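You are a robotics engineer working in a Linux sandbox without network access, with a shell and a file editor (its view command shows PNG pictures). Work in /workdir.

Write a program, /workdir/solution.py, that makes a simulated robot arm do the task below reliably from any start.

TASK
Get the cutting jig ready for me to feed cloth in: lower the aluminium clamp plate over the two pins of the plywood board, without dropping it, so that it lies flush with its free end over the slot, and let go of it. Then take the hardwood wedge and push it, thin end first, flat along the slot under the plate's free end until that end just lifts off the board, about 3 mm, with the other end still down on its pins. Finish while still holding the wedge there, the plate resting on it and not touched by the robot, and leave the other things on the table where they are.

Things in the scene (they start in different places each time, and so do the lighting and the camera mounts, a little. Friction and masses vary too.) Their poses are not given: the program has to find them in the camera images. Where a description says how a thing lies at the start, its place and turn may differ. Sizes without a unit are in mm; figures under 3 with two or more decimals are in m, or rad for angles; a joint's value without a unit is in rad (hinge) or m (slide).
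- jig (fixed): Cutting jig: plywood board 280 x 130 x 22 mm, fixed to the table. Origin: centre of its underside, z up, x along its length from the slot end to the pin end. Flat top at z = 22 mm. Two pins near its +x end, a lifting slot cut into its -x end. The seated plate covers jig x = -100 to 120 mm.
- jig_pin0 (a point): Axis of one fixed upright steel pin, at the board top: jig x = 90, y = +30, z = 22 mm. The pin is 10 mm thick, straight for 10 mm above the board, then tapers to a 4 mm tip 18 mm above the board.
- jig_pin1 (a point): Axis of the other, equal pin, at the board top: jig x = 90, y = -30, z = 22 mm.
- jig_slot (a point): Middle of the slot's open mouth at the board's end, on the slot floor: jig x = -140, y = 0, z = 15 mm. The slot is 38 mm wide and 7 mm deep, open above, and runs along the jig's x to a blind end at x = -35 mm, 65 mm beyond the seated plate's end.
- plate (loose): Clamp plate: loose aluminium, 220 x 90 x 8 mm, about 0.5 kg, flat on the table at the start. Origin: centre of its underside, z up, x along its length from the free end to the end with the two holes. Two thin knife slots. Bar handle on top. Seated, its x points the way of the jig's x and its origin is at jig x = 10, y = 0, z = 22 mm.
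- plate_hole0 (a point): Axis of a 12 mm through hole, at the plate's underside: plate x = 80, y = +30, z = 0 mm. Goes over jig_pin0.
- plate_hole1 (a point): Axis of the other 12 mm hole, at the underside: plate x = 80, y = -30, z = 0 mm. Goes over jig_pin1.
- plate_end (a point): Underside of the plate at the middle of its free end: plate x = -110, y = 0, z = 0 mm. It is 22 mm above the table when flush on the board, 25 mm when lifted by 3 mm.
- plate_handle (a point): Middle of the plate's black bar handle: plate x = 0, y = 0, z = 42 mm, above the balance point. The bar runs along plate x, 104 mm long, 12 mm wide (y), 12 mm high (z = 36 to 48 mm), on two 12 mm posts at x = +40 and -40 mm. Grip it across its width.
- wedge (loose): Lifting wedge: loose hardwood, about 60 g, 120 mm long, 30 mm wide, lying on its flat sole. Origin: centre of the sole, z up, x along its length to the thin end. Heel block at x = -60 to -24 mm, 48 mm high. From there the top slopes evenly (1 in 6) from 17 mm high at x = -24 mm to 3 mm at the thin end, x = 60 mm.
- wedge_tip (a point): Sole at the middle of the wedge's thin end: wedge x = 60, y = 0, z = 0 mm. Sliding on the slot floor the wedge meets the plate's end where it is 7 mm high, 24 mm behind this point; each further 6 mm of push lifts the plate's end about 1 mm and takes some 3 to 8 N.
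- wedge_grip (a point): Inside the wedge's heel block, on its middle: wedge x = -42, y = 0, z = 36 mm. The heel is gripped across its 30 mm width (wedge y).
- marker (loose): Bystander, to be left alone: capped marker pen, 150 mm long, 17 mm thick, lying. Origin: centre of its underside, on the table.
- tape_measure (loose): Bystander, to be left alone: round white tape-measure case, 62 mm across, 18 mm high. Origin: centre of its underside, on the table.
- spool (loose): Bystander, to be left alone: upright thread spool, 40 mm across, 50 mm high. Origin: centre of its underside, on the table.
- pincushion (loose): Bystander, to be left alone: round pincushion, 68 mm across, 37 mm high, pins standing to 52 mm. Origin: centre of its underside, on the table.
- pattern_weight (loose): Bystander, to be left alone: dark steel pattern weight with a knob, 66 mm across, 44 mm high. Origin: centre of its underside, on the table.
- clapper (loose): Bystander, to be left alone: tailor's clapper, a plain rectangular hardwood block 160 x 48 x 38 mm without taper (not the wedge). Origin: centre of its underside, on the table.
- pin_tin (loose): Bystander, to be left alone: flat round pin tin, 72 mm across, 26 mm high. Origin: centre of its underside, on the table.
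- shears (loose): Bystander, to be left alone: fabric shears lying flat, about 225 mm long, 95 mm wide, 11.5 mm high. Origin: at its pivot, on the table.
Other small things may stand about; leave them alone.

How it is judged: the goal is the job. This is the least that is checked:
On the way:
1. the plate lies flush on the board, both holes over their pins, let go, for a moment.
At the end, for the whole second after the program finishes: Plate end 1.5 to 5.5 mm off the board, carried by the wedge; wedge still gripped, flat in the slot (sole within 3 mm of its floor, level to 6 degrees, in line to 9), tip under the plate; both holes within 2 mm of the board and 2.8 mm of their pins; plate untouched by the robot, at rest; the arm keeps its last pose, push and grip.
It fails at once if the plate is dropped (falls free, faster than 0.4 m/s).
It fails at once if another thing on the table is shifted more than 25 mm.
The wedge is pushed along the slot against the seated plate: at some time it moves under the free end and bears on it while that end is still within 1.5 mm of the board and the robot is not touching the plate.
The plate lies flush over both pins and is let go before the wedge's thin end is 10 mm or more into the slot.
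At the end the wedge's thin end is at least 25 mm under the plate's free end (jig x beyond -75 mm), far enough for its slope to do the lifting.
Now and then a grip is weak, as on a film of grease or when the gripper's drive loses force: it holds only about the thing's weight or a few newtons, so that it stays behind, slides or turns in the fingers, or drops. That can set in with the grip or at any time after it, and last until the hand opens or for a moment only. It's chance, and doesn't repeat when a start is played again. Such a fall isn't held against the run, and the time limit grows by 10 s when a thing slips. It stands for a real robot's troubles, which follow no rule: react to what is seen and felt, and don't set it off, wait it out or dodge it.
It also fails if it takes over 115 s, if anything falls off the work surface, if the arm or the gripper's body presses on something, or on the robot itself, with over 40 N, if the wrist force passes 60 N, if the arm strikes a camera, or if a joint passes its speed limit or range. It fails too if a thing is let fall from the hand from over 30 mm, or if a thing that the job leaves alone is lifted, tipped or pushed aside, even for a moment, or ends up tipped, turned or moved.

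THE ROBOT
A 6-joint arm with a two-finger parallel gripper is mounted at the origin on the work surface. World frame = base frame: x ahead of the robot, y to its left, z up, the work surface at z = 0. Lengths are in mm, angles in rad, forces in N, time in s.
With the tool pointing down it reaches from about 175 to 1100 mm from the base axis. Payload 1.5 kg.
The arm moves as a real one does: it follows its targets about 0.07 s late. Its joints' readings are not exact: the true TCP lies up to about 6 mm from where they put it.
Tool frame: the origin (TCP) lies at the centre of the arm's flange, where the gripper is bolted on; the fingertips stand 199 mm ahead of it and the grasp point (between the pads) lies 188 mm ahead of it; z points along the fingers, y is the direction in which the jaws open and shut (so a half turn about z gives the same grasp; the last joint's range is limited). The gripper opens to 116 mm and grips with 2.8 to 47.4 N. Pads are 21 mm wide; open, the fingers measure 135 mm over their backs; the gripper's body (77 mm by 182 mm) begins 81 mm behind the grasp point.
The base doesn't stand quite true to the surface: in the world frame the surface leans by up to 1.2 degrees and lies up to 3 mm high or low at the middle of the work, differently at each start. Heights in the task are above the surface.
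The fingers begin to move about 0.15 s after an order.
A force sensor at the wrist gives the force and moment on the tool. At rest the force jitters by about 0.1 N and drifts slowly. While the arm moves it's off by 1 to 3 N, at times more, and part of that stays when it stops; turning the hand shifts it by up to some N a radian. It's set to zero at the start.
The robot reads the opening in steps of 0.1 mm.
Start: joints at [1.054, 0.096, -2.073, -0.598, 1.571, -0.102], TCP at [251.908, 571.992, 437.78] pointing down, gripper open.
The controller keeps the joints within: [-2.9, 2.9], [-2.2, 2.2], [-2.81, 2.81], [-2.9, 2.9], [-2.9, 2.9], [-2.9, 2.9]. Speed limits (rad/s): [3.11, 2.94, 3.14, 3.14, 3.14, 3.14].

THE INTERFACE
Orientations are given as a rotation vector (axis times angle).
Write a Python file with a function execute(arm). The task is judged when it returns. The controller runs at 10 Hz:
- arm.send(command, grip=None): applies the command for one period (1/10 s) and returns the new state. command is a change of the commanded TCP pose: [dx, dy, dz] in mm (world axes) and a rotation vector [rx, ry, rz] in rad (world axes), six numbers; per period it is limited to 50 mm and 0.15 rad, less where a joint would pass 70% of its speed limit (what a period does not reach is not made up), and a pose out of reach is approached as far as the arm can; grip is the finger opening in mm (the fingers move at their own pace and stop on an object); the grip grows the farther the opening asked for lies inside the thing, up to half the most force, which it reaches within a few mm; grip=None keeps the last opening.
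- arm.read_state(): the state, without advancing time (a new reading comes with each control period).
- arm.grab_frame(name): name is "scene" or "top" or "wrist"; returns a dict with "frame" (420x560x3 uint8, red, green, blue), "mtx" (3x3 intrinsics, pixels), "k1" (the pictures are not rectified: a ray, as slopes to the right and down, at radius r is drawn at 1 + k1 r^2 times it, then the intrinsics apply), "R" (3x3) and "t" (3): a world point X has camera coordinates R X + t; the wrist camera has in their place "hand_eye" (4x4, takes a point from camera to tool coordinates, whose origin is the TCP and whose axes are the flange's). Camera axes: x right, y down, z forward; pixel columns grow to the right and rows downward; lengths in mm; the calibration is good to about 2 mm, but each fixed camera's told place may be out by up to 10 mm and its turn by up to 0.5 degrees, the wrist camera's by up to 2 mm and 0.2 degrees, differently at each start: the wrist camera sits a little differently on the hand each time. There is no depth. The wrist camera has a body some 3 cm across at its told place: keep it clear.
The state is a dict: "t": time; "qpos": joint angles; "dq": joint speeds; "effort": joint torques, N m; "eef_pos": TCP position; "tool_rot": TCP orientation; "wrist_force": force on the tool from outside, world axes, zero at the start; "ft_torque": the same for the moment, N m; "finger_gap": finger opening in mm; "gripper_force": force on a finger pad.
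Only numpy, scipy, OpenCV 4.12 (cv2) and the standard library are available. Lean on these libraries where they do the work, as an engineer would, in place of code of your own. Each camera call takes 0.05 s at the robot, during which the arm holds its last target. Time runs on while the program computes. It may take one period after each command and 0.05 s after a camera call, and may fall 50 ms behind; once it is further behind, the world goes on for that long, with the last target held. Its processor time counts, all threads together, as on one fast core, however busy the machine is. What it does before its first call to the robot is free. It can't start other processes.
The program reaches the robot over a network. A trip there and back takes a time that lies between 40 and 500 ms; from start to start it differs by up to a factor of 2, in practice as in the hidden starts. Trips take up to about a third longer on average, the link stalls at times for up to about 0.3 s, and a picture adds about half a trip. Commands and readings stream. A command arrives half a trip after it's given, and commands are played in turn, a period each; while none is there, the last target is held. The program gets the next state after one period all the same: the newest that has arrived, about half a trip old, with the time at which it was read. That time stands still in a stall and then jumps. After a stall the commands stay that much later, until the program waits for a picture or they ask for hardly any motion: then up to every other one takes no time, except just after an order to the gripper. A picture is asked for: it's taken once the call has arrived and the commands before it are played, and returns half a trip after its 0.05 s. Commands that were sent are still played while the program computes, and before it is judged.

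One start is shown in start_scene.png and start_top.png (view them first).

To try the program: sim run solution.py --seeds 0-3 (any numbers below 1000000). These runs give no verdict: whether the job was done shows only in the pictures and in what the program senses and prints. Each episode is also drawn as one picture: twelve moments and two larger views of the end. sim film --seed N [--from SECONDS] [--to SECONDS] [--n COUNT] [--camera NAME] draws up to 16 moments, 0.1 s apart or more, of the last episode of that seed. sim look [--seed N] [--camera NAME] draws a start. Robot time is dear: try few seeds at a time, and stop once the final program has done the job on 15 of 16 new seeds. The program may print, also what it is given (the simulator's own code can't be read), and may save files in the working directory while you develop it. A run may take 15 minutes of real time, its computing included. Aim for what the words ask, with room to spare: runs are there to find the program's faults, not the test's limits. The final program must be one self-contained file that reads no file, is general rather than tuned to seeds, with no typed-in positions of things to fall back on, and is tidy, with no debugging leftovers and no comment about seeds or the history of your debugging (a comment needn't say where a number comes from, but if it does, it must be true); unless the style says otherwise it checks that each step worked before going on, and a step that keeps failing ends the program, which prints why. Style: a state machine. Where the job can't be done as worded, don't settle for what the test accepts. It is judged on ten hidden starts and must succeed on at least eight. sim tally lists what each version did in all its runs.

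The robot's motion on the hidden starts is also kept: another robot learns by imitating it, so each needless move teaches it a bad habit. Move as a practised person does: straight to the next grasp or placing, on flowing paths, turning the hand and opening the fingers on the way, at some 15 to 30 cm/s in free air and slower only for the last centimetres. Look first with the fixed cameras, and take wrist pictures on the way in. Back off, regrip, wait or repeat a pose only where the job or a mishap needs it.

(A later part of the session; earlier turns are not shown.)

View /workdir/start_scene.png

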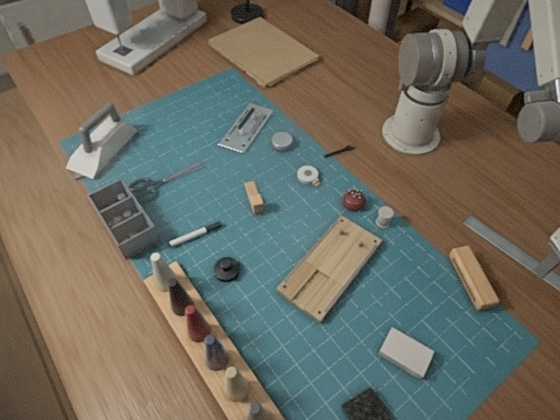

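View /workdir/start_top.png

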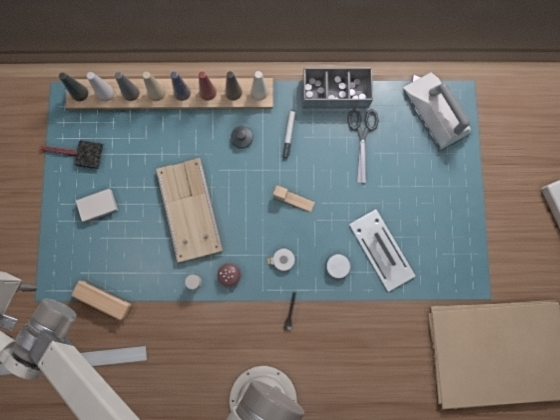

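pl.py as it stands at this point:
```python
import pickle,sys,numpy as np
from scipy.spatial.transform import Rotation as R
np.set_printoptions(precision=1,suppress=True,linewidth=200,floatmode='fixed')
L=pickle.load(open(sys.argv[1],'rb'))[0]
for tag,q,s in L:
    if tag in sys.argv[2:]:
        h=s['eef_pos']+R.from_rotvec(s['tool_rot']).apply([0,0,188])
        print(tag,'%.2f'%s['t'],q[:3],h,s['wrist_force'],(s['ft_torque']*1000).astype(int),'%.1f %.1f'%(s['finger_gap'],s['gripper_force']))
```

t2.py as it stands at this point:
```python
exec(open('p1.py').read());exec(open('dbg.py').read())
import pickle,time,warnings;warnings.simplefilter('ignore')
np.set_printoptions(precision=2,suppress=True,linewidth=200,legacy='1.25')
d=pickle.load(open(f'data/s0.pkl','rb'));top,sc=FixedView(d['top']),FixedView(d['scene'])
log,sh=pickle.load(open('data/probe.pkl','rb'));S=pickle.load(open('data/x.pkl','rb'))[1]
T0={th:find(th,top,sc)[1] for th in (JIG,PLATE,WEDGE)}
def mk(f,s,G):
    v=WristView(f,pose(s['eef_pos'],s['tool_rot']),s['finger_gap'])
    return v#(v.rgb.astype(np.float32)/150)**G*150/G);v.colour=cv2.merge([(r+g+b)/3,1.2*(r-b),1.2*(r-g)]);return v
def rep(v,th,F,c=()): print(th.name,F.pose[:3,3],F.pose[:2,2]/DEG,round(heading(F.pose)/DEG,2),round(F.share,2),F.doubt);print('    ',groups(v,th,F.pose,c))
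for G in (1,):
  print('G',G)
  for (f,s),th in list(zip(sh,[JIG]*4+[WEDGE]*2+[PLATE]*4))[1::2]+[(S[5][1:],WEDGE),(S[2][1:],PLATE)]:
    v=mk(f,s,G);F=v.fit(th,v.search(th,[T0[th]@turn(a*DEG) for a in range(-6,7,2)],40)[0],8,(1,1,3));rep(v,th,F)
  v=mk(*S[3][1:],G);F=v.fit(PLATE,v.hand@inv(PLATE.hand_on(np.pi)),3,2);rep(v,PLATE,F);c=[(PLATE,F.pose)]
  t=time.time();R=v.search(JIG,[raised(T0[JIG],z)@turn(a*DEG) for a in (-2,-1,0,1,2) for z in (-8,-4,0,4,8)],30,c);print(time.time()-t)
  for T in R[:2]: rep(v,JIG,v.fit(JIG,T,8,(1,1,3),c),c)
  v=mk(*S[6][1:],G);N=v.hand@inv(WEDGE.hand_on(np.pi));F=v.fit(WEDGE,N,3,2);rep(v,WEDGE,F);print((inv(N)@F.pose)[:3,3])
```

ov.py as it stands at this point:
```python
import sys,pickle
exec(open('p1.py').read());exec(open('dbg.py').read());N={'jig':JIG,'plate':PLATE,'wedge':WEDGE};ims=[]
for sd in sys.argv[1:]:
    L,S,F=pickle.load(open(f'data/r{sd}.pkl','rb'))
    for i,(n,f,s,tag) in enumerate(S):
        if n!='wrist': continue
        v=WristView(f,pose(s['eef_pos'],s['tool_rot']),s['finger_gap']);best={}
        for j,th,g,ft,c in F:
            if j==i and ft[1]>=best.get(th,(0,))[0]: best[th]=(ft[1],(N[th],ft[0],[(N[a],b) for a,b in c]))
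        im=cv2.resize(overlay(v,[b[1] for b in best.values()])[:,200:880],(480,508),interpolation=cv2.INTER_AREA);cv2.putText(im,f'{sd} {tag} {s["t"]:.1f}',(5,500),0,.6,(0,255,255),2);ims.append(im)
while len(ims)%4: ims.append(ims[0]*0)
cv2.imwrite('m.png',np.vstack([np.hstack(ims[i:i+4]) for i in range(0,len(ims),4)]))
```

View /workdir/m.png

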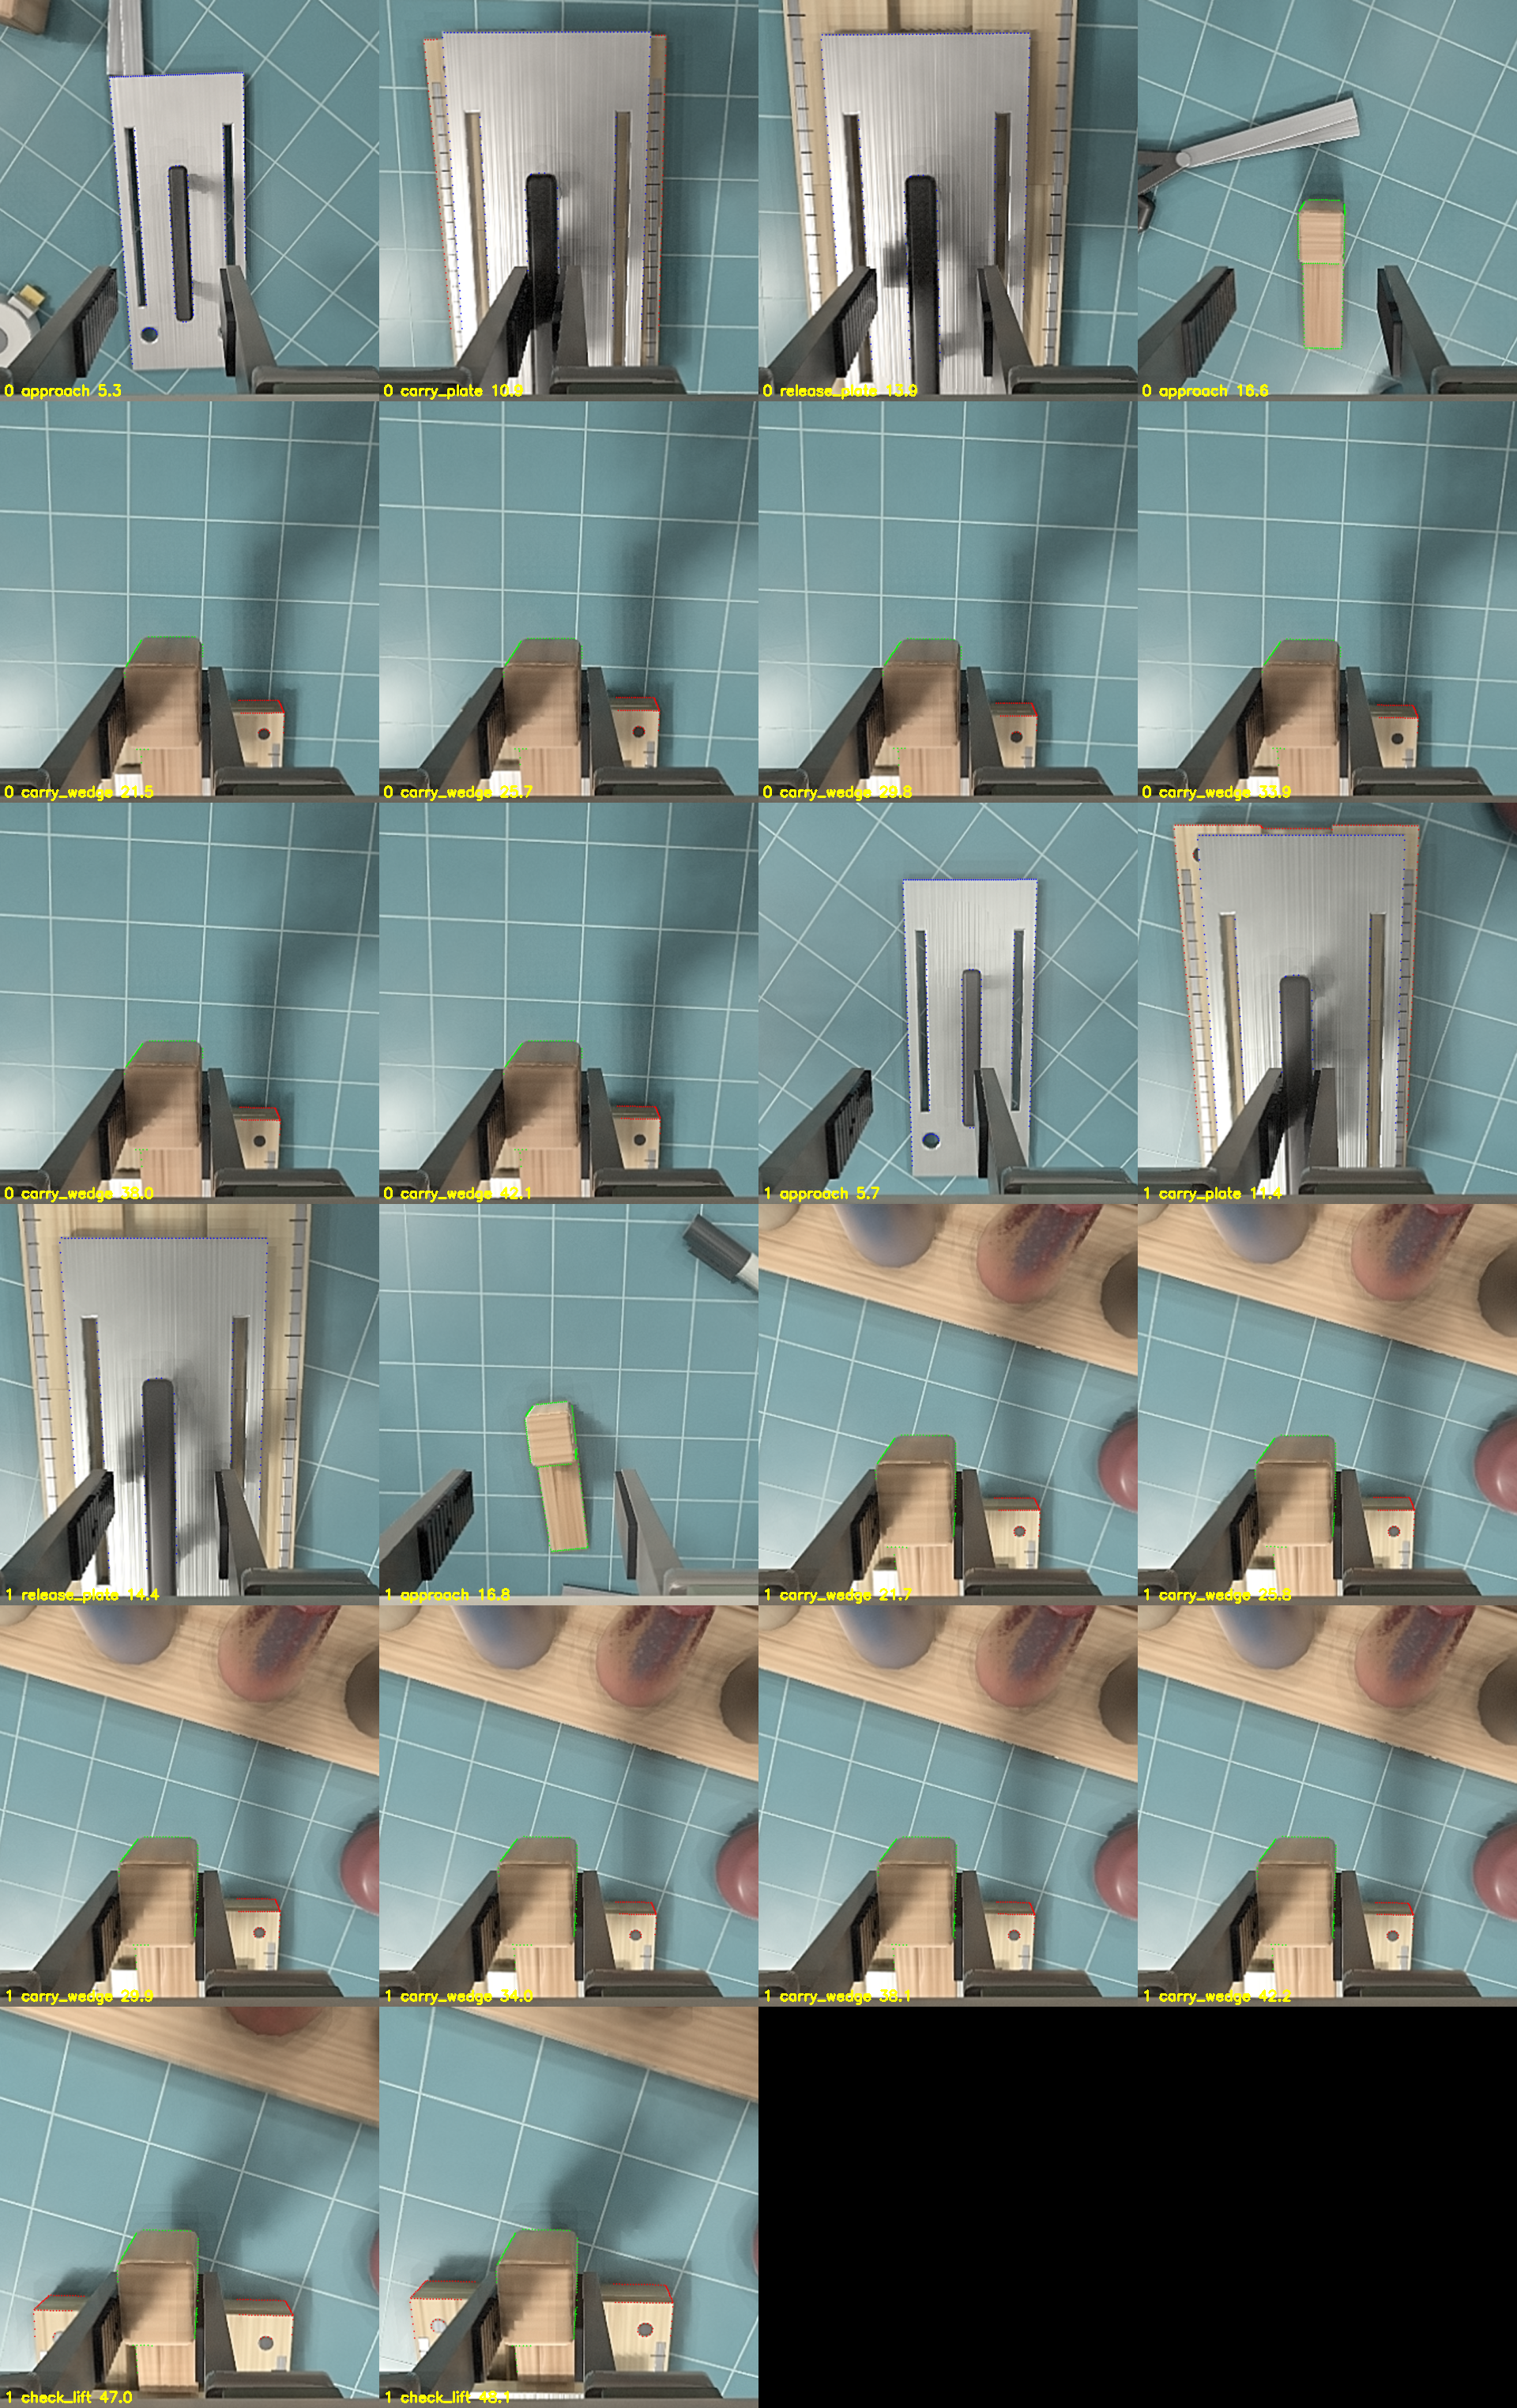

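```bash
cd /workdir; python3 pl.py data/r0.pkl seat_plate release_plate enter_slot | head -56; python3 pl.py data/r0.pkl carry_wedge | sed -n 29,36p; echo;  python3 pl.py data/r1.pkl seat_plate release_plate enter_slot | head -56;python3 pl.py data/r1.pkl enter_slot push_wedge check_lift| tail -42
```

```text
seat_plate 11.13 [509.0 253.9 104.7] [509.2 253.9 105.5] [ 1.9 -2.0 -6.3] [-90 -49 -21] 11.7 23.7
seat_plate 11.22 [506.9 254.0 103.9] [509.1 254.0 105.3] [ 1.9 -1.8 -6.2] [-86 -46 -18] 11.7 23.7
seat_plate 11.33 [500.5 254.0 101.6] [509.5 254.4 105.6] [ 1.6 -1.9 -6.3] [-95 -35 -19] 11.7 23.7
seat_plate 11.43 [492.1 254.1  98.5] [509.9 255.6 106.5] [ 3.3 -1.5 -5.6] [ -43 -254  -27] 11.7 23.7
seat_plate 11.53 [484.2 254.2  95.4] [503.5 255.5 102.7] [ 2.7 -1.8 -6.0] [ -52 -171  -26] 11.7 23.7
seat_plate 11.62 [478.9 254.3  92.5] [493.7 254.4  97.8] [ 1.4 -2.1 -6.3] [-94 -14 -19] 11.7 23.7
seat_plate 11.71 [477.3 254.3  89.9] [484.0 254.0  94.1] [ 1.1 -2.0 -6.1] [-97  69 -19] 11.7 23.7
seat_plate 11.81 [477.3 254.4  87.4] [478.1 254.1  91.9] [ 1.2 -1.7 -6.3] [-79  59 -22] 11.7 23.7
seat_plate 11.93 [477.3 254.4  84.9] [477.9 254.8  92.2] [ 2.7 -1.8 -5.4] [-64 -67 -25] 11.7 23.7
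seat_plate 12.02 [477.4 254.4  82.4] [478.5 255.0  91.1] [ 2.1 -1.8 -6.0] [-81 -44 -23] 11.7 23.7
seat_plate 12.13 [477.4 254.4  79.7] [478.1 254.9  86.8] [ 1.9 -1.7 -6.3] [-101  -22  -23] 11.7 23.7
seat_plate 12.22 [477.4 254.5  76.4] [478.0 254.9  83.6] [ 1.8 -1.5 -5.9] [-85 -31 -27] 11.7 23.7
seat_plate 12.33 [477.4 254.5  72.9] [478.0 254.9  80.1] [ 2.0 -1.3 -5.5] [-87 -23 -21] 11.7 23.7
seat_plate 12.42 [477.5 254.6  69.8] [478.0 254.9  77.2] [ 0.1 -2.4 -4.9] [-401  408   49] 11.7 23.7
seat_plate 12.53 [477.5 254.6  67.7] [477.7 254.7  73.0] [-1.4 -3.5 -5.2] [-705  799   94] 11.7 23.8
seat_plate 12.62 [477.5 254.6  66.6] [477.4 254.6  69.6] [-0.5 -3.5 -5.4] [-578  592   46] 11.7 23.7
seat_plate 12.73 [477.5 254.6  65.7] [477.4 254.6  67.5] [-0.9 -3.7 -5.4] [-598  647   50] 11.7 23.7
seat_plate 12.82 [477.5 254.6  64.8] [477.4 254.6  66.7] [-3.4 -5.0 -3.2] [-874 1181   67] 11.7 23.7
seat_plate 12.93 [477.5 254.6  63.9] [477.3 254.5  66.0] [-5.1 -6.3 -1.0] [-1094  1406    76] 11.7 23.7
seat_plate 13.03 [477.5 254.7  63.2] [477.3 254.5  65.7] [-16.7 -14.3  19.2] [-2534  3752    96] 11.7 23.7
release_plate 13.11 [477.5 254.7  63.0] [477.4 254.5  65.7] [-23.0 -16.6  29.7] [-3078  5021    31] 11.7 23.7
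release_plate 13.23 [477.5 254.7  63.0] [477.6 254.5  65.6] [-26.9 -19.4  36.3] [-3653  5716    24] 11.7 23.6
release_plate 13.32 [477.5 254.7  63.0] [477.7 254.5  65.5] [-31.2 -21.4  42.4] [-3989  6577     3] 11.7 23.6
release_plate 13.43 [477.5 254.7  63.0] [477.9 254.7  65.5] [-0.4 -5.5  2.1] [-954  558  -30] 12.3 2.2
release_plate 13.53 [477.5 254.7  63.0] [478.0 255.0  64.9] [ 1.6 -1.3 -0.1] [-76 -32 -16] 21.9 0.0
enter_slot 21.62 [673.1 264.8 120.1] [672.7 265.6 120.8] [ 1.9 -1.6 -0.6] [-85 -74 -26] 29.8 23.7
enter_slot 21.69 [675.3 264.7 116.9] [673.0 265.7 121.0] [ 1.8 -1.6 -0.4] [-75 -77 -21] 29.8 23.7
enter_slot 21.78 [681.8 264.4 107.3] [673.4 265.8 120.8] [ 1.9 -1.5 -0.2] [-78 -63 -20] 29.8 23.7
enter_slot 21.92 [690.3 264.1  94.7] [676.1 266.2 115.0] [ 1.3 -1.2  1.1] [-63 -33 -22] 29.8 23.7
enter_slot 22.02 [696.5 263.9  83.9] [681.6 265.5 105.4] [ 1.5 -1.3 -0.4] [-73 -32 -29] 29.8 23.7
enter_slot 22.12 [698.6 263.8  76.5] [690.7 264.8  92.9] [ 2.0 -2.2 -0.4] [ -75 -101  -15] 29.8 23.7
enter_slot 22.15 [698.6 263.9  72.1] [692.7 264.5  89.7] [ 2.0 -1.5 -1.1] [ -88 -107  -22] 29.8 23.7
enter_slot 22.15 [698.6 263.9  70.7] [692.7 264.5  89.7] [ 2.0 -1.5 -1.1] [ -88 -107  -22] 29.8 23.7
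enter_slot 22.40 [698.6 263.9  69.8] [699.3 263.7  72.0] [ 1.7 -1.5 -1.1] [-86 -87 -25] 29.8 23.7
enter_slot 22.52 [698.7 263.9  67.2] [699.8 263.9  72.3] [ 1.9 -1.5 -0.5] [-85 -80 -23] 29.8 23.7
enter_slot 22.62 [698.7 264.0  64.0] [700.3 264.0  72.6] [ 1.6 -1.7 -0.4] [-81 -75 -24] 29.8 23.7
enter_slot 22.72 [698.7 264.0  61.7] [700.7 264.1  72.8] [ 1.9 -1.8 -0.1] [-92 -81 -23] 29.8 23.7
enter_slot 22.82 [698.7 264.0  60.4] [700.9 264.2  70.6] [ 2.2 -1.2 -0.5] [-78 -78 -13] 29.8 23.7
enter_slot 22.91 [698.7 264.0  59.5] [700.7 264.1  66.9] [ 1.7 -1.4 -0.2] [-77 -82 -19] 29.8 23.7
enter_slot 22.99 [698.7 264.1  58.6] [700.4 264.0  63.9] [ 1.5 -1.5 -0.8] [-85 -80 -29] 29.8 23.7
enter_slot 23.10 [698.7 264.1  57.7] [700.3 264.0  61.9] [ 1.7 -1.6 -0.5] [-85 -83 -25] 29.8 23.7
enter_slot 23.23 [698.7 264.1  56.8] [700.5 264.1  61.1] [ 1.6 -1.4 -0.4] [-80 -79 -18] 29.8 23.7
enter_slot 23.31 [698.8 264.1  55.9] [700.5 264.1  60.6] [ 1.7 -1.5 -0.5] [-72 -77 -19] 29.8 23.7
enter_slot 23.43 [698.8 264.1  55.1] [700.3 264.0  59.4] [ 2.1 -1.6 -0.3] [-82 -83 -19] 29.8 23.7
enter_slot 23.52 [698.8 264.1  54.2] [699.6 263.8  57.9] [ 1.8 -1.2 -0.6] [-82 -86 -19] 29.8 23.7
enter_slot 23.62 [698.8 264.1  53.3] [699.3 263.7  56.6] [ 2.1 -1.8 -0.6] [-91 -86 -20] 29.8 23.7
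enter_slot 23.71 [698.8 264.1  52.4] [699.3 263.7  55.9] [ 1.6 -1.8 -0.4] [-94 -77 -14] 29.8 23.7
enter_slot 23.81 [698.8 264.1  51.5] [699.3 263.7  54.9] [ 2.0 -1.7 -0.5] [-82 -87 -21] 29.8 23.7
enter_slot 23.93 [698.8 264.2  50.6] [699.3 263.8  53.9] [ 2.0 -1.9 -0.7] [-81 -84 -23] 29.8 23.7
enter_slot 24.00 [698.8 264.2  49.9] [699.4 263.8  53.4] [ 0.9 -2.3  3.3] [-235  388   13] 29.8 23.7
enter_slot 25.77 [673.9 262.9 119.6] [672.6 262.8 119.5] [ 2.0 -1.7 -0.3] [-79 -81 -26] 29.8 23.7
enter_slot 25.87 [676.1 263.0 116.5] [672.7 262.8 119.6] [ 1.8 -1.7 -0.4] [-83 -83 -19] 29.8 23.7
enter_slot 25.95 [682.6 263.1 107.1] [673.2 262.9 119.9] [ 1.9 -1.7 -0.0] [-97 -65 -26] 29.8 23.7
enter_slot 26.05 [691.2 263.4  94.7] [675.7 263.7 117.7] [ 0.9 -2.2  0.3] [-95 -26 -21] 29.8 23.7
enter_slot 26.17 [697.3 263.5  84.1] [684.1 266.1 106.0] [ 1.9 -1.8 -0.7] [-80 -69 -27] 29.8 23.7
enter_slot 26.26 [699.4 263.6  76.8] [691.2 267.2  92.8] [ 1.9 -1.6 -0.8] [-73 -91 -23] 29.8 23.7
carry_wedge 24.06 [698.8 264.2  49.7] [699.5 263.8  53.1] [ 1.4 -3.0  4.4] [-383  427   49] 29.8 23.7
carry_wedge 24.06 [698.8 264.2  50.9] [699.5 263.8  53.1] [ 1.4 -3.0  4.4] [-383  427   49] 29.8 23.7
carry_wedge 24.30 [698.8 264.2  55.6] [700.0 263.9  51.7] [ 4.4 -3.0  5.8] [-387 -152   61] 29.8 23.7
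carry_wedge 24.40 [698.8 264.2  65.0] [700.1 263.9  51.5] [ 4.6 -3.0  5.9] [-372 -204   62] 29.8 23.7
carry_wedge 24.52 [698.8 264.2  78.0] [700.1 263.9  51.5] [ 4.5 -2.9  6.0] [-372 -217   63] 29.8 23.7
carry_wedge 24.62 [698.7 264.2  92.1] [700.1 263.9  51.6] [ 3.0 -2.8  3.5] [-398  -14   79] 29.8 23.7
carry_wedge 24.73 [696.5 264.0 104.9] [698.1 263.4  55.6] [ 0.8 -1.7 -1.8] [-91 -62 -14] 29.8 23.7
carry_wedge 24.82 [690.2 263.7 114.1] [698.1 263.4  68.5] [ 1.7 -1.5 -2.0] [-82 -92 -23] 29.8 23.7

seat_plate 11.60 [607.5 132.4  97.0] [607.9 132.0  98.2] [-1.5 -0.3 -5.3] [-23 -11  -7] 11.7 23.7
seat_plate 11.73 [605.5 132.3  96.2] [607.9 132.6  98.1] [-1.4 -0.4 -5.5] [-6 -7 -5] 11.7 23.7
seat_plate 11.84 [599.4 131.9  94.0] [607.9 132.7  97.9] [-2.0 -0.8 -5.6] [-60  70  -4] 11.7 23.7
seat_plate 11.94 [591.3 131.3  91.0] [609.1 132.9  98.8] [-0.8 -0.4 -5.1] [  0 -35  -2] 11.7 23.7
seat_plate 12.03 [584.8 130.9  88.1] [606.6 132.9  97.1] [ 0.6 -0.3 -4.5] [  12 -213   -1] 11.7 23.7
seat_plate 12.14 [581.9 130.7  85.5] [594.5 131.8  90.6] [-1.5  0.3 -5.9] [-19  52  -2] 11.7 23.7
seat_plate 12.22 [581.4 130.6  83.0] [585.8 131.0  87.1] [-2.5  0.1 -5.0] [-30 136  -1] 11.7 23.7
seat_plate 12.34 [581.4 130.6  80.6] [581.0 130.6  85.0] [-1.9 -0.6 -6.1] [-26 112  -7] 11.7 23.7
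seat_plate 12.45 [581.4 130.6  78.2] [582.2 130.8  85.9] [-1.3 -0.3 -4.6] [-15  11   2] 11.7 23.7
seat_plate 12.54 [581.4 130.6  75.7] [582.9 130.9  85.0] [-1.5 -0.2 -4.7] [-23   2  -1] 11.7 23.7
seat_plate 12.60 [581.4 130.6  72.9] [582.7 130.9  83.1] [-1.5 -0.0 -4.9] [-23  25  -1] 11.7 23.7
seat_plate 12.75 [581.3 130.6  69.7] [582.3 130.8  77.6] [-1.8 -0.6 -5.0] [-19  12  -9] 11.7 23.7
seat_plate 12.85 [581.3 130.6  66.4] [582.3 130.8  74.3] [-1.2 -0.1 -5.1] [-22  19 -10] 11.7 23.7
seat_plate 12.95 [581.3 130.6  63.5] [582.2 130.8  70.9] [-3.6 -0.4 -3.1] [-149  708  -19] 11.7 23.7
seat_plate 13.03 [581.3 130.6  61.8] [582.0 130.8  68.1] [-5.8 -1.4 -3.5] [-325 1110  -34] 11.7 23.7
seat_plate 13.15 [581.3 130.6  60.8] [581.4 130.7  63.9] [-3.6 -0.6 -4.8] [-168  523  -36] 11.7 23.7
seat_plate 13.22 [581.3 130.6  59.9] [581.4 130.7  62.4] [-3.3 -0.8 -4.9] [-165  534  -30] 11.7 23.7
seat_plate 13.35 [581.3 130.6  59.0] [581.4 130.7  61.2] [-4.0 -0.9 -4.6] [-226  720  -24] 11.7 23.7
seat_plate 13.45 [581.3 130.5  58.2] [581.4 130.6  60.6] [-8.4 -3.2 -0.9] [-539 1548  -39] 11.7 23.7
seat_plate 13.52 [581.2 130.5  57.5] [581.2 130.6  60.0] [-9.3 -3.3  0.8] [-620 1633  -38] 11.7 23.7
release_plate 13.65 [581.2 130.5  57.3] [581.3 130.6  59.9] [-24.7  -5.6  24.1] [-1064  4868   -29] 11.7 23.7
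release_plate 13.74 [581.2 130.5  57.3] [581.4 130.6  59.9] [-31.0  -6.6  33.1] [-1242  6167   -22] 11.7 23.7
release_plate 13.80 [581.2 130.5  57.3] [581.3 130.6  59.9] [-30.9  -6.4  32.8] [-1232  6126   -21] 11.7 23.7
release_plate 13.95 [581.2 130.5  57.3] [581.6 130.8  59.9] [-0.7  1.3  0.3] [111 -64 -10] 12.3 0.0
release_plate 14.03 [581.2 130.5  57.3] [582.1 130.9  59.6] [-0.9 -0.3  0.1] [-38 -31  -6] 19.8 0.0
enter_slot 21.76 [767.2 185.7 110.0] [766.9 186.8 110.9] [-1.5 -0.2 -0.4] [-11 -17  -6] 30.0 23.5
enter_slot 21.85 [769.4 186.0 106.8] [767.1 186.8 110.8] [-1.3 -0.3 -0.5] [-11 -18   0] 30.0 23.5
enter_slot 21.97 [776.1 187.0  97.1] [767.3 186.9 110.7] [-1.7 -0.3 -0.3] [-16   6  -2] 30.0 23.5
enter_slot 22.06 [784.9 188.2  84.2] [769.0 187.3 108.7] [-1.7 -0.6  0.1] [-16  39   0] 30.0 23.5
enter_slot 22.16 [791.4 189.1  73.1] [774.6 188.7 100.8] [-1.5 -0.1 -0.1] [-19  15 -17] 30.0 23.5
enter_slot 22.26 [793.5 189.4  65.5] [783.2 190.2  87.5] [-0.3  0.3 -0.4] [ -3 -46  -3] 30.0 23.5
enter_slot 22.36 [793.4 189.4  61.1] [790.2 190.7  74.1] [-0.9 -0.5 -1.0] [ -7 -97  -2] 30.0 23.5
enter_slot 22.43 [793.4 189.4  59.6] [792.0 190.4  66.2] [-0.8 -0.4 -0.9] [-21 -61  -8] 30.0 23.5
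enter_slot 22.55 [793.4 189.4  58.8] [793.3 190.0  60.9] [-1.2 -0.2 -0.7] [-12 -47  -9] 30.0 23.5
enter_slot 22.65 [793.4 189.4  56.2] [794.4 189.9  61.1] [-1.5 -0.4 -0.3] [-12 -42  -4] 30.0 23.5
enter_slot 22.76 [793.4 189.4  52.9] [795.0 189.9  61.5] [-1.4 -0.3 -0.3] [-24 -17  -4] 30.0 23.5
enter_slot 22.85 [793.3 189.4  50.6] [795.4 190.0  60.5] [-1.1 -0.2 -0.3] [-20 -32  -2] 30.0 23.5
enter_slot 22.96 [793.3 189.4  49.4] [795.3 189.9  56.7] [-1.2  0.0 -0.1] [-18 -34  -5] 30.0 23.5
enter_slot 23.05 [793.3 189.4  48.5] [795.1 189.8  53.3] [-1.4  0.0 -0.9] [-19 -30  -5] 30.0 23.5
enter_slot 23.13 [793.3 189.4  47.6] [795.0 189.8  51.6] [-1.4 -0.3 -0.8] [-19 -29  -7] 30.0 23.5
enter_slot 23.27 [793.3 189.4  46.7] [795.2 189.8  50.5] [-1.2 -0.2 -0.5] [-19 -29  -3] 30.0 23.5
enter_slot 23.35 [793.3 189.4  45.8] [795.1 189.8  49.9] [-1.5 -0.3 -0.2] [-17 -35  -4] 30.0 23.5
enter_slot 23.47 [793.3 189.4  44.9] [794.1 189.6  48.1] [-1.2 -0.3 -0.4] [-16 -26  -1] 30.0 23.5
enter_slot 23.56 [793.3 189.4  44.0] [793.8 189.6  46.9] [-1.5 -0.1 -0.5] [-19 -22  -1] 30.0 23.5
enter_slot 23.66 [793.3 189.4  43.1] [793.8 189.6  46.0] [-1.4 -0.5 -0.5] [-13 -31   0] 30.0 23.5
enter_slot 23.76 [793.3 189.4  42.2] [793.8 189.6  45.1] [-1.2 -0.2 -0.4] [-19 -29  -6] 30.0 23.5
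enter_slot 23.86 [793.3 189.4  41.3] [793.7 189.6  44.2] [-1.4 -0.2 -0.4] [-22 -29  -2] 30.0 23.5
enter_slot 23.97 [793.3 189.4  40.4] [793.7 189.6  43.2] [-1.0  0.1 -0.3] [ -9 -26  -4] 30.0 23.5
enter_slot 24.07 [793.3 189.4  39.5] [793.7 189.6  42.3] [-1.2 -0.2 -0.6] [-18 -31  -9] 30.0 23.5
enter_slot 24.17 [793.2 189.4  38.9] [793.7 189.6  41.4] [-1.2 -0.0  0.2] [-23 -29  -1] 30.0 23.5
enter_slot 25.87 [769.1 182.5 109.2] [768.0 182.3 109.2] [-1.3  0.0 -0.7] [-17 -35  -8] 30.0 23.6
enter_slot 25.96 [771.2 183.0 106.0] [768.1 182.3 109.3] [-1.2 -0.2 -0.7] [-16 -32  -2] 30.0 23.6
enter_slot 26.03 [777.3 184.7  96.4] [768.1 182.3 109.3] [-1.3 -0.2 -0.5] [-16 -29  -8] 30.0 23.6
enter_slot 26.18 [785.2 186.8  83.7] [771.0 182.9 108.6] [-1.8 -0.3  0.1] [-17  37  -4] 30.0 23.6
enter_slot 26.27 [791.0 188.3  72.9] [778.0 184.3 100.4] [-1.0 -0.7  0.1] [-26 -13  -5] 30.0 23.6
enter_slot 26.36 [792.8 188.8  65.5] [784.7 185.8  88.4] [-1.2 -0.3 -0.9] [-18 -49  -4] 30.0 23.6
enter_slot 43.15 [792.6 187.2  60.1] [794.0 184.7  62.5] [-1.7 -0.2 -0.7] [-22  -6  -1] 29.8 23.7
enter_slot 43.23 [792.6 187.2  57.5] [794.2 185.8  62.6] [-1.6 -0.1 -0.5] [-15  -3  -6] 29.8 23.7
enter_slot 43.34 [792.5 187.2  54.3] [794.4 186.9  62.7] [-1.5 -0.2 -0.1] [-16  -9   2] 29.8 23.7
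enter_slot 43.44 [792.5 187.2  52.0] [794.4 187.4  60.6] [-1.5 -0.1 -0.3] [-17   0  -5] 29.8 23.7
enter_slot 43.55 [792.5 187.2  50.7] [794.0 187.5  56.3] [-1.9 -0.1 -0.6] [-33   1  -2] 29.8 23.7
enter_slot 43.62 [792.5 187.2  49.8] [793.8 187.5  53.8] [-1.2 -0.3 -0.5] [-22   0  -7] 29.8 23.7
enter_slot 43.74 [792.5 187.2  48.9] [793.7 187.5  51.9] [-1.5 -0.3 -0.6] [-26 -10  -5] 29.8 23.7
enter_slot 43.85 [792.4 187.2  48.0] [793.8 187.5  51.3] [-1.0 -0.2 -0.4] [-19  -1  -1] 29.8 23.7
enter_slot 43.95 [792.4 187.2  47.1] [793.9 187.5  50.6] [-1.0 -0.5 -0.3] [-23  -2   0] 29.8 23.7
enter_slot 44.03 [792.4 187.2  46.2] [793.9 187.5  49.9] [-1.4 -0.3 -0.3] [-21  -3 -13] 29.8 23.7
enter_slot 44.14 [792.4 187.2  45.3] [793.9 187.5  48.9] [-1.4 -0.3  1.6] [-73 184 -16] 29.8 23.7
enter_slot 44.24 [792.4 187.1  44.4] [794.0 187.6  48.2] [-1.6  1.4 -0.1] [ 329   46 -142] 29.8 23.7
enter_slot 44.35 [791.5 186.9  46.6] [793.7 187.6  46.8] [-2.0  1.9  0.0] [ 449  181 -208] 29.8 23.7
push_wedge 44.42 [790.5 186.6  48.8] [793.6 187.6  46.1] [-1.3  2.3 -0.1] [ 525   25 -220] 29.8 23.7
push_wedge 44.52 [789.6 186.4  48.8] [792.0 187.3  44.7] [-1.2  0.8 -0.1] [197 -12 -93] 29.8 23.7
push_wedge 44.65 [786.8 185.6  48.9] [789.7 186.9  44.5] [-1.2 -0.2 -0.8] [-20  -1  -7] 29.8 23.7
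push_wedge 44.74 [783.1 184.5  48.9] [789.1 186.8  46.5] [-1.0 -0.2 -0.8] [-11 -24   0] 29.8 23.7
push_wedge 44.85 [779.4 183.5  49.0] [786.1 186.3  47.8] [-0.6 -0.7 -0.7] [-21 -30  -5] 29.8 23.7
push_wedge 44.95 [775.7 182.4  49.0] [782.0 185.7  48.4] [-0.5 -0.4 -1.5] [  13 -207   -5] 29.8 23.7
push_wedge 45.04 [772.0 181.3  49.1] [779.5 185.3  49.7] [ 7.4  1.1 -1.8] [  311 -1998   -14] 29.8 23.7
push_wedge 45.15 [768.3 180.3  49.1] [778.4 185.2  52.7] [11.4  2.0 -1.5] [  497 -3073     6] 29.8 23.7
push_wedge 45.25 [764.5 179.2  49.2] [777.1 184.9  55.2] [15.4  2.6  1.4] [  601 -3785    45] 29.8 23.7
push_wedge 45.34 [761.0 178.2  49.2] [775.7 184.7  57.3] [18.5  3.0  3.0] [  724 -4410    22] 29.8 23.7
push_wedge 45.45 [758.0 177.4  49.2] [771.3 184.1  57.4] [-1.0 -0.7  0.1] [  44 -447   -7] 29.8 23.7
push_wedge 45.53 [755.9 176.8  49.3] [763.1 182.8  52.5] [-1.2 -0.7 -0.8] [-25  10  -2] 29.8 23.7
push_wedge 45.65 [754.0 176.2  49.3] [757.2 180.9  50.2] [2.0 1.3 3.3] [ 170 -419  -51] 29.8 23.7
push_wedge 45.73 [752.1 175.7  49.3] [755.9 179.3  50.5] [1.1 0.4 0.3] [ 151 -430  -42] 29.8 23.7
push_wedge 45.80 [750.3 175.2  49.3] [754.7 178.1  50.3] [1.3 1.0 1.3] [ 170 -410  -48] 29.8 23.7
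push_wedge 45.93 [748.4 174.7  49.3] [752.8 176.4  50.3] [1.7 1.0 1.9] [ 112 -441  -24] 29.8 23.7
push_wedge 46.05 [746.6 174.1  49.4] [750.7 175.5  50.4] [1.8 1.7 2.2] [ 276 -458  -89] 29.8 23.7
push_wedge 46.14 [744.7 173.6  49.4] [749.0 175.0  50.4] [1.8 1.9 2.0] [ 307 -446  -91] 29.8 23.7
push_wedge 46.24 [742.9 173.1  49.4] [747.6 174.6  50.4] [2.0 1.9 2.2] [ 325 -458 -106] 29.8 23.7
push_wedge 46.34 [741.5 172.7  49.4] [745.7 174.0  50.4] [2.0 2.0 2.2] [ 345 -443 -112] 29.8 23.7
check_lift 46.44 [741.0 172.5  49.4] [743.8 173.5  50.4] [1.8 2.4 2.6] [ 372 -431 -127] 29.8 23.7
check_lift 46.55 [741.0 172.5  49.4] [742.0 173.0  50.4] [2.0 2.1 2.9] [ 387 -425 -138] 29.8 23.7
push_wedge 47.05 [741.0 172.5  49.4] [741.3 172.8  50.4] [2.1 2.1 2.6] [ 428 -428 -143] 29.8 23.7
push_wedge 47.13 [741.0 172.5  49.4] [741.3 172.8  50.4] [1.9 2.2 2.6] [ 431 -426 -149] 29.8 23.7
push_wedge 47.26 [740.7 172.7  49.2] [740.9 172.7  50.1] [2.6 2.0 4.8] [ 307 -449 -102] 29.8 23.7
push_wedge 47.36 [739.7 173.1  48.7] [736.9 171.6  47.4] [0.7 0.6 0.9] [  91 -387  -42] 29.8 23.7
push_wedge 47.44 [738.7 173.5  48.1] [734.5 170.7  46.8] [-0.7  0.4 -3.9] [ 219 -415  -87] 29.8 23.7
check_lift 47.55 [738.4 173.7  47.9] [737.0 170.4  49.7] [-0.6 -0.7 -2.9] [ -30 -258    8] 29.8 23.7
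check_lift 47.66 [738.4 173.7  47.9] [737.9 170.4  49.9] [-0.3 -0.1 -3.1] [  78 -473  -10] 29.8 23.7
Traceback (most recent call last):
  File "/workdir/pl.py", line 8, in <module>
    print(tag,'%.2f'%s['t'],q[:3],h,s['wrist_force'],(s['ft_torque']*1000).astype(int),'%.1f %.1f'%(s['finger_gap'],s['gripper_force']))
    ~~~~~^^^^^^^^^^^^^^^^^^^^^^^^^^^^^^^^^^^^^^^^^^^^^^^^^^^^^^^^^^^^^^^^^^^^^^^^^^^^^^^^^^^^^^^^^^^^^^^^^^^^^^^^^^^^^^^^^^^^^^^^^^^^^^^
BrokenPipeError: [Errno 32] Broken pipe
Traceback (most recent call last):
  File "/workdir/pl.py", line 8, in <module>
    print(tag,'%.2f'%s['t'],q[:3],h,s['wrist_force'],(s['ft_torque']*1000).astype(int),'%.1f %.1f'%(s['finger_gap'],s['gripper_force']))
    ~~~~~^^^^^^^^^^^^^^^^^^^^^^^^^^^^^^^^^^^^^^^^^^^^^^^^^^^^^^^^^^^^^^^^^^^^^^^^^^^^^^^^^^^^^^^^^^^^^^^^^^^^^^^^^^^^^^^^^^^^^^^^^^^^^^^
BrokenPipeError: [Errno 32] Broken pipe
```

```bash
cd /workdir; cat > t3.py <<'E'
exec(open('p1.py').read());exec(open('dbg.py').read())
import pickle,warnings;warnings.simplefilter('ignore')
np.set_printoptions(precision=2,suppress=True,linewidth=200,legacy='1.25')
log,sh=pickle.load(open('data/probe.pkl','rb'));L,S,F=pickle.load(open('data/r0.pkl','rb'))
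mk=lambda f,s:WristView(f,pose(s['eef_pos'],s['tool_rot']),s['finger_gap'])
ims=[]
N=pose((514.5,-112,4.6),(.7*DEG,-.5*DEG,0))@turn(111*DEG)
for v,g in ((mk(*sh[5]),N),(mk(*S[5][1:3]),N),(mk(*S[6][1:3]),None)):
    if g is None: g=raised(v.hand@inv(WEDGE.hand_on(np.pi)),4)
    T=v.fit(WEDGE,g,(4,4,.01),(.01,.01,2)).pose;print(T[:3,3],groups(v,WEDGE,T))
    z=7;im=cv2.resize(v.rgb,None,fx=z,fy=z,interpolation=cv2.INTER_CUBIC)
    for p in v.project(apply(T,WEDGE.points)): cv2.circle(im,np.rint(p*z+3).astype(int),1,(0,0,255),-1)
    c=(v.project(apply(T,(-15,0,15)))*z).astype(int);ims.append(im[c[1]-650:c[1]+650,c[0]-320:c[0]+320,::-1])
cv2.imwrite('m.png',np.hstack(ims))
E
python3 t3.py
```

View /workdir/m.png

```text
[ 514.98 -114.06    4.58] x-60.0/48:+1.66(0.3,16) x60.0/0:-0.03(0.2,20) y-15.0/0:+0.42(0.2,41) y15.0/-1:-0.38(0.2,21) y15.0/48:-1.45(0.2,20)
[ 514.69 -110.75    4.62] x-60.0/0:+0.52(0.2,16) x-24.0/48:-0.11(0.1,16) x60.0/3:-0.78(0.2,20) y-15.0/-1:+0.42(0.1,19) y-15.0/48:+0.14(0.2,20) y15.0/-1:-0.35(0.2,19) y15.0/48:-0.63(0.3,20)
[631.89 262.56  91.35] x-60.0/0:-0.42(0.2,16) x-24.0/48:-1.30(0.1,4) y-15.0/-1:-0.61(0.4,2) y-15.0/48:+0.29(0.0,2) y15.0/0:-0.44(0.0,5)
```

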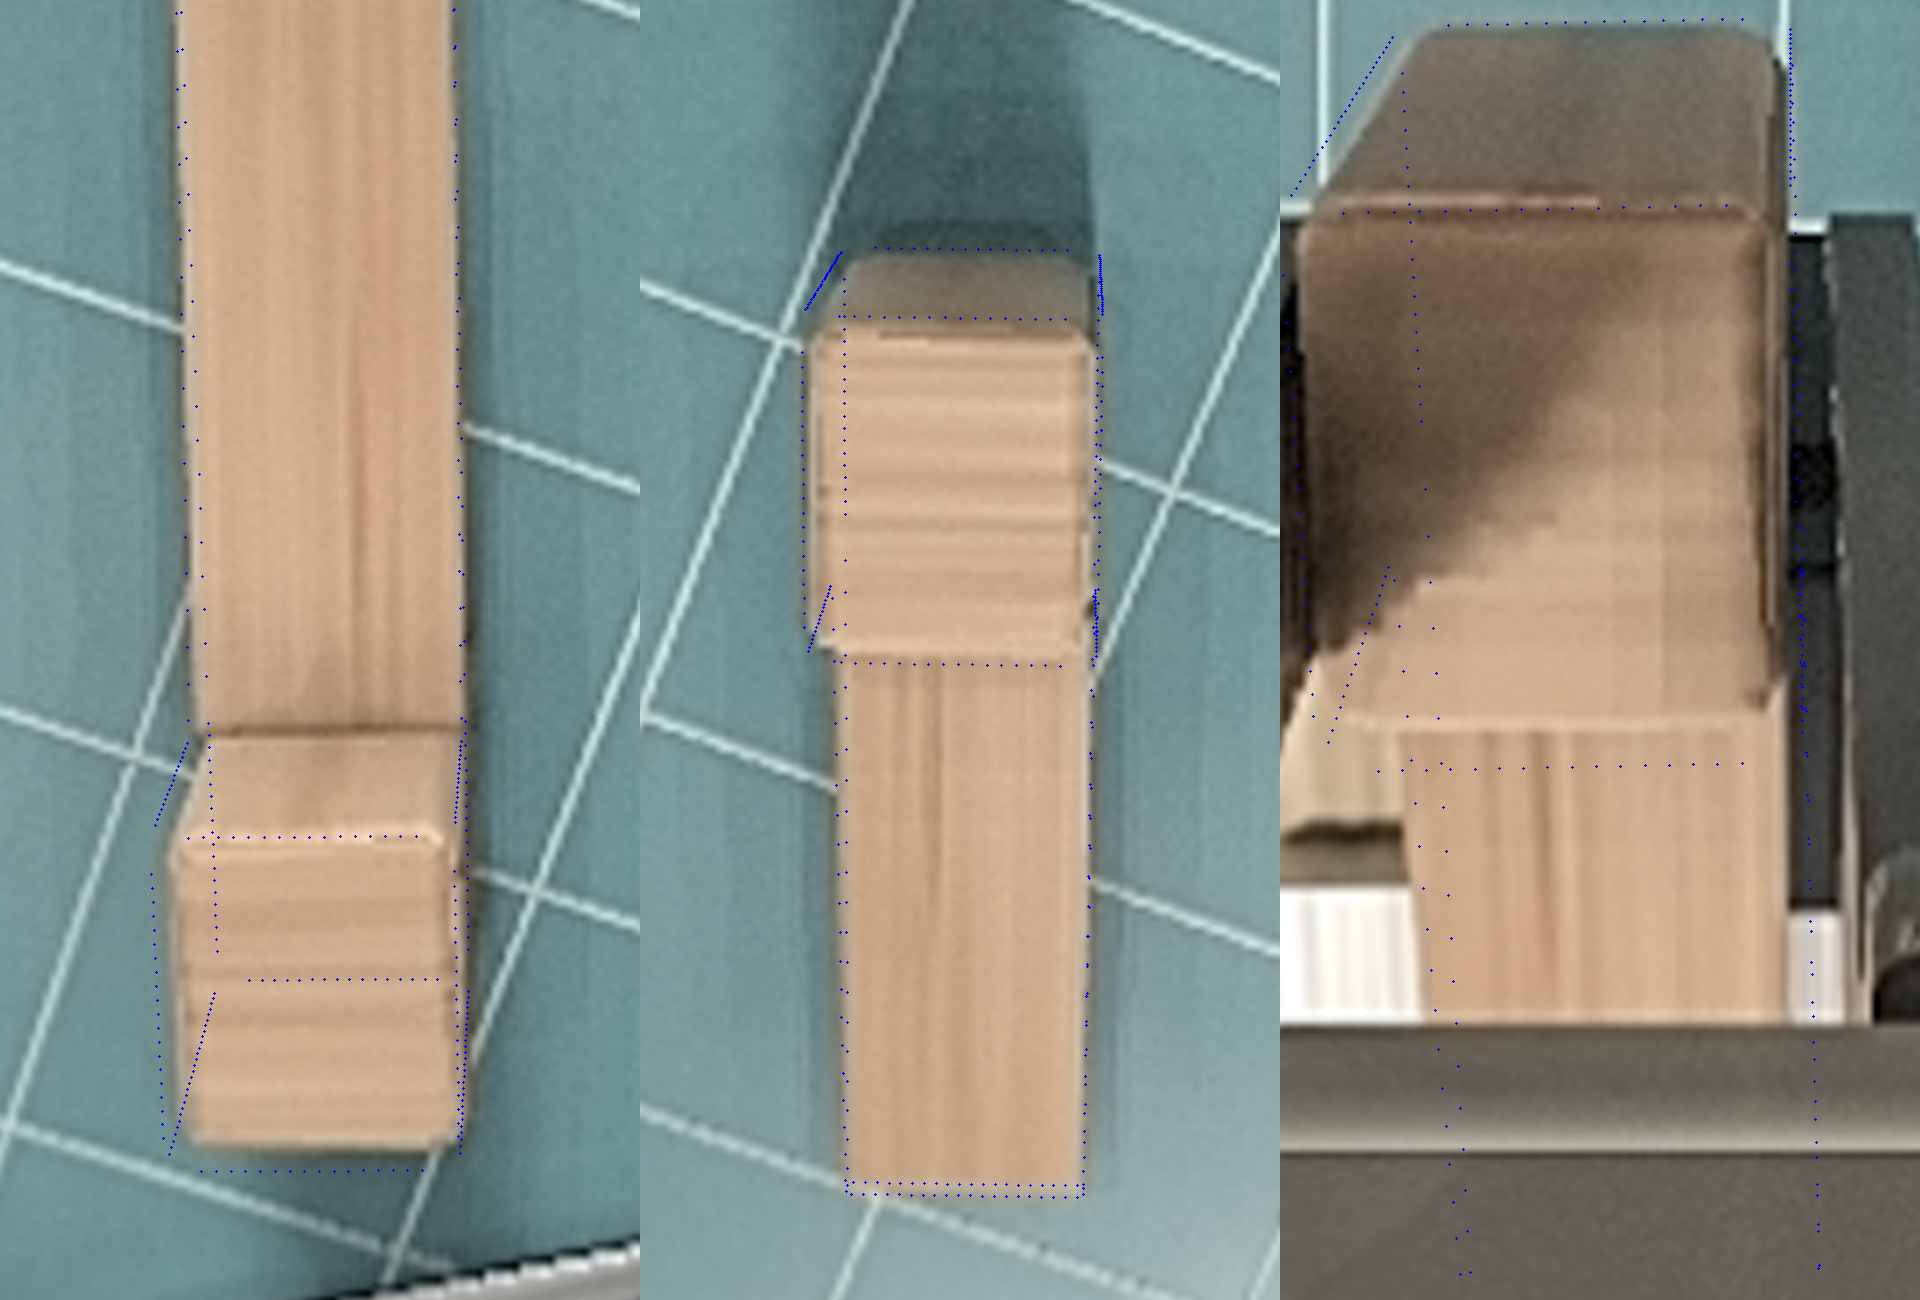

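```bash
cd /workdir; cat > t4.py <<'E'
exec(open('p1.py').read())
import pickle
from scipy.optimize import minimize
log,sh=pickle.load(open('data/probe.pkl','rb'))
mk=lambda f,s:WristView(f,pose(s['eef_pos'],s['tool_rot']),s['finger_gap'])
def grid(v,at):
    g=v.colour[...,0];th=cv2.morphologyEx(g,cv2.MORPH_TOPHAT,np.ones((5,5)));mat=cv2.erode(np.uint8(cv2.medianBlur(v.colour[...,2].copy(),5)<-18),np.ones((9,9)))
    y,x=np.nonzero((th>25)&(mat>0));w=th[y,x];rays=np.c_[x,y,np.ones(len(x))]@inv(v.P[:,:3]).T
    def f(p):
        T=pose((*at[:2],p[0]),(p[1]*DEG,p[2]*DEG,0))@turn(p[3]*DEG);e=apply(inv(T),v.eye);r=rays@T[:3,:3];q=e-r*(e[2]/r[:,2:])
        return -sum(abs((w*np.exp(2j*np.pi*q[:,k]/50*h)).sum()) for k in (0,1) for h in H)/w.sum()
    p=np.array([at[2],0,0,0])
    for H in ((1,2),(3,4,5,6,7,8)): r=minimize(f,p,method='Powell');p=r.x
    return p.round(2),round(r.fun/len(H),2)
for i,at in ((1,(487,255,8.1)),(3,(487,255,8.1)),(5,(514,-114,.2)),(7,(470,-330,1.8)),(9,(470,-330,1.7))): print(at,grid(mk(*sh[i]),at))
for sd in (0,1):
  L,S,F=pickle.load(open(f'data/r{sd}.pkl','rb'));done=set()
  for j,th,g,ft,c in F:
    if j in done or j>6 or (S[j][3]!='approach' and th!='jig'): continue
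    done.add(j);print(sd,S[j][3],th,ft[0][:3,3].round(1),grid(mk(*S[j][1:3]),ft[0][:3,3]))
E
OPENBLAS_NUM_THREADS=1 python3 t4.py
```

```text
(487, 255, 8.1) (array([ 8.9 ,  0.96, -0.51,  0.52]), np.float64(-0.94))
(487, 255, 8.1) (array([ 9.33,  0.97, -0.5 ,  0.5 ]), np.float64(-0.95))
(514, -114, 0.2) (array([ 4.56,  0.42, -0.29,  0.48]), np.float64(-0.94))
(470, -330, 1.8) (array([ 2.5 ,  0.4 , -0.26,  0.51]), np.float64(-0.93))
(470, -330, 1.7) (array([ 2.27,  0.38, -0.22,  0.52]), np.float64(-0.94))
0 approach plate [ 470.7 -330.2    1.7] (array([ 2.51,  0.39, -0.26,  0.52]), np.float64(-0.93))
0 carry_plate jig [487.4 256.2   8.6] (array([ 9.42,  0.98, -0.59,  0.59]), np.float64(-0.95))
0 approach wedge [ 514.4 -109.5    0.7] (array([ 4.42,  0.48, -0.54,  0.49]), np.float64(-0.94))
0 carry_wedge jig [487.5 253.7   8.5] (array([ 7.4 ,  0.9 , -0.48,  0.51]), np.float64(-0.95))
1 approach plate [ 470.1 -439.2    4.5] (array([ 4.63, -0.4 ,  0.67,  0.51]), np.float64(-0.94))
1 carry_plate jig [589.4 135.1   1.7] (array([2.32, 0.02, 0.35, 0.49]), np.float64(-0.95))
1 approach wedge [ 608.9 -187.7   -3.2] (array([ 0.79, -0.24,  0.63,  0.53]), np.float64(-0.94))
1 carry_wedge jig [590.2 134.7   1.4] (array([ 0.6 , -0.03,  0.55,  0.48]), np.float64(-0.95))
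```

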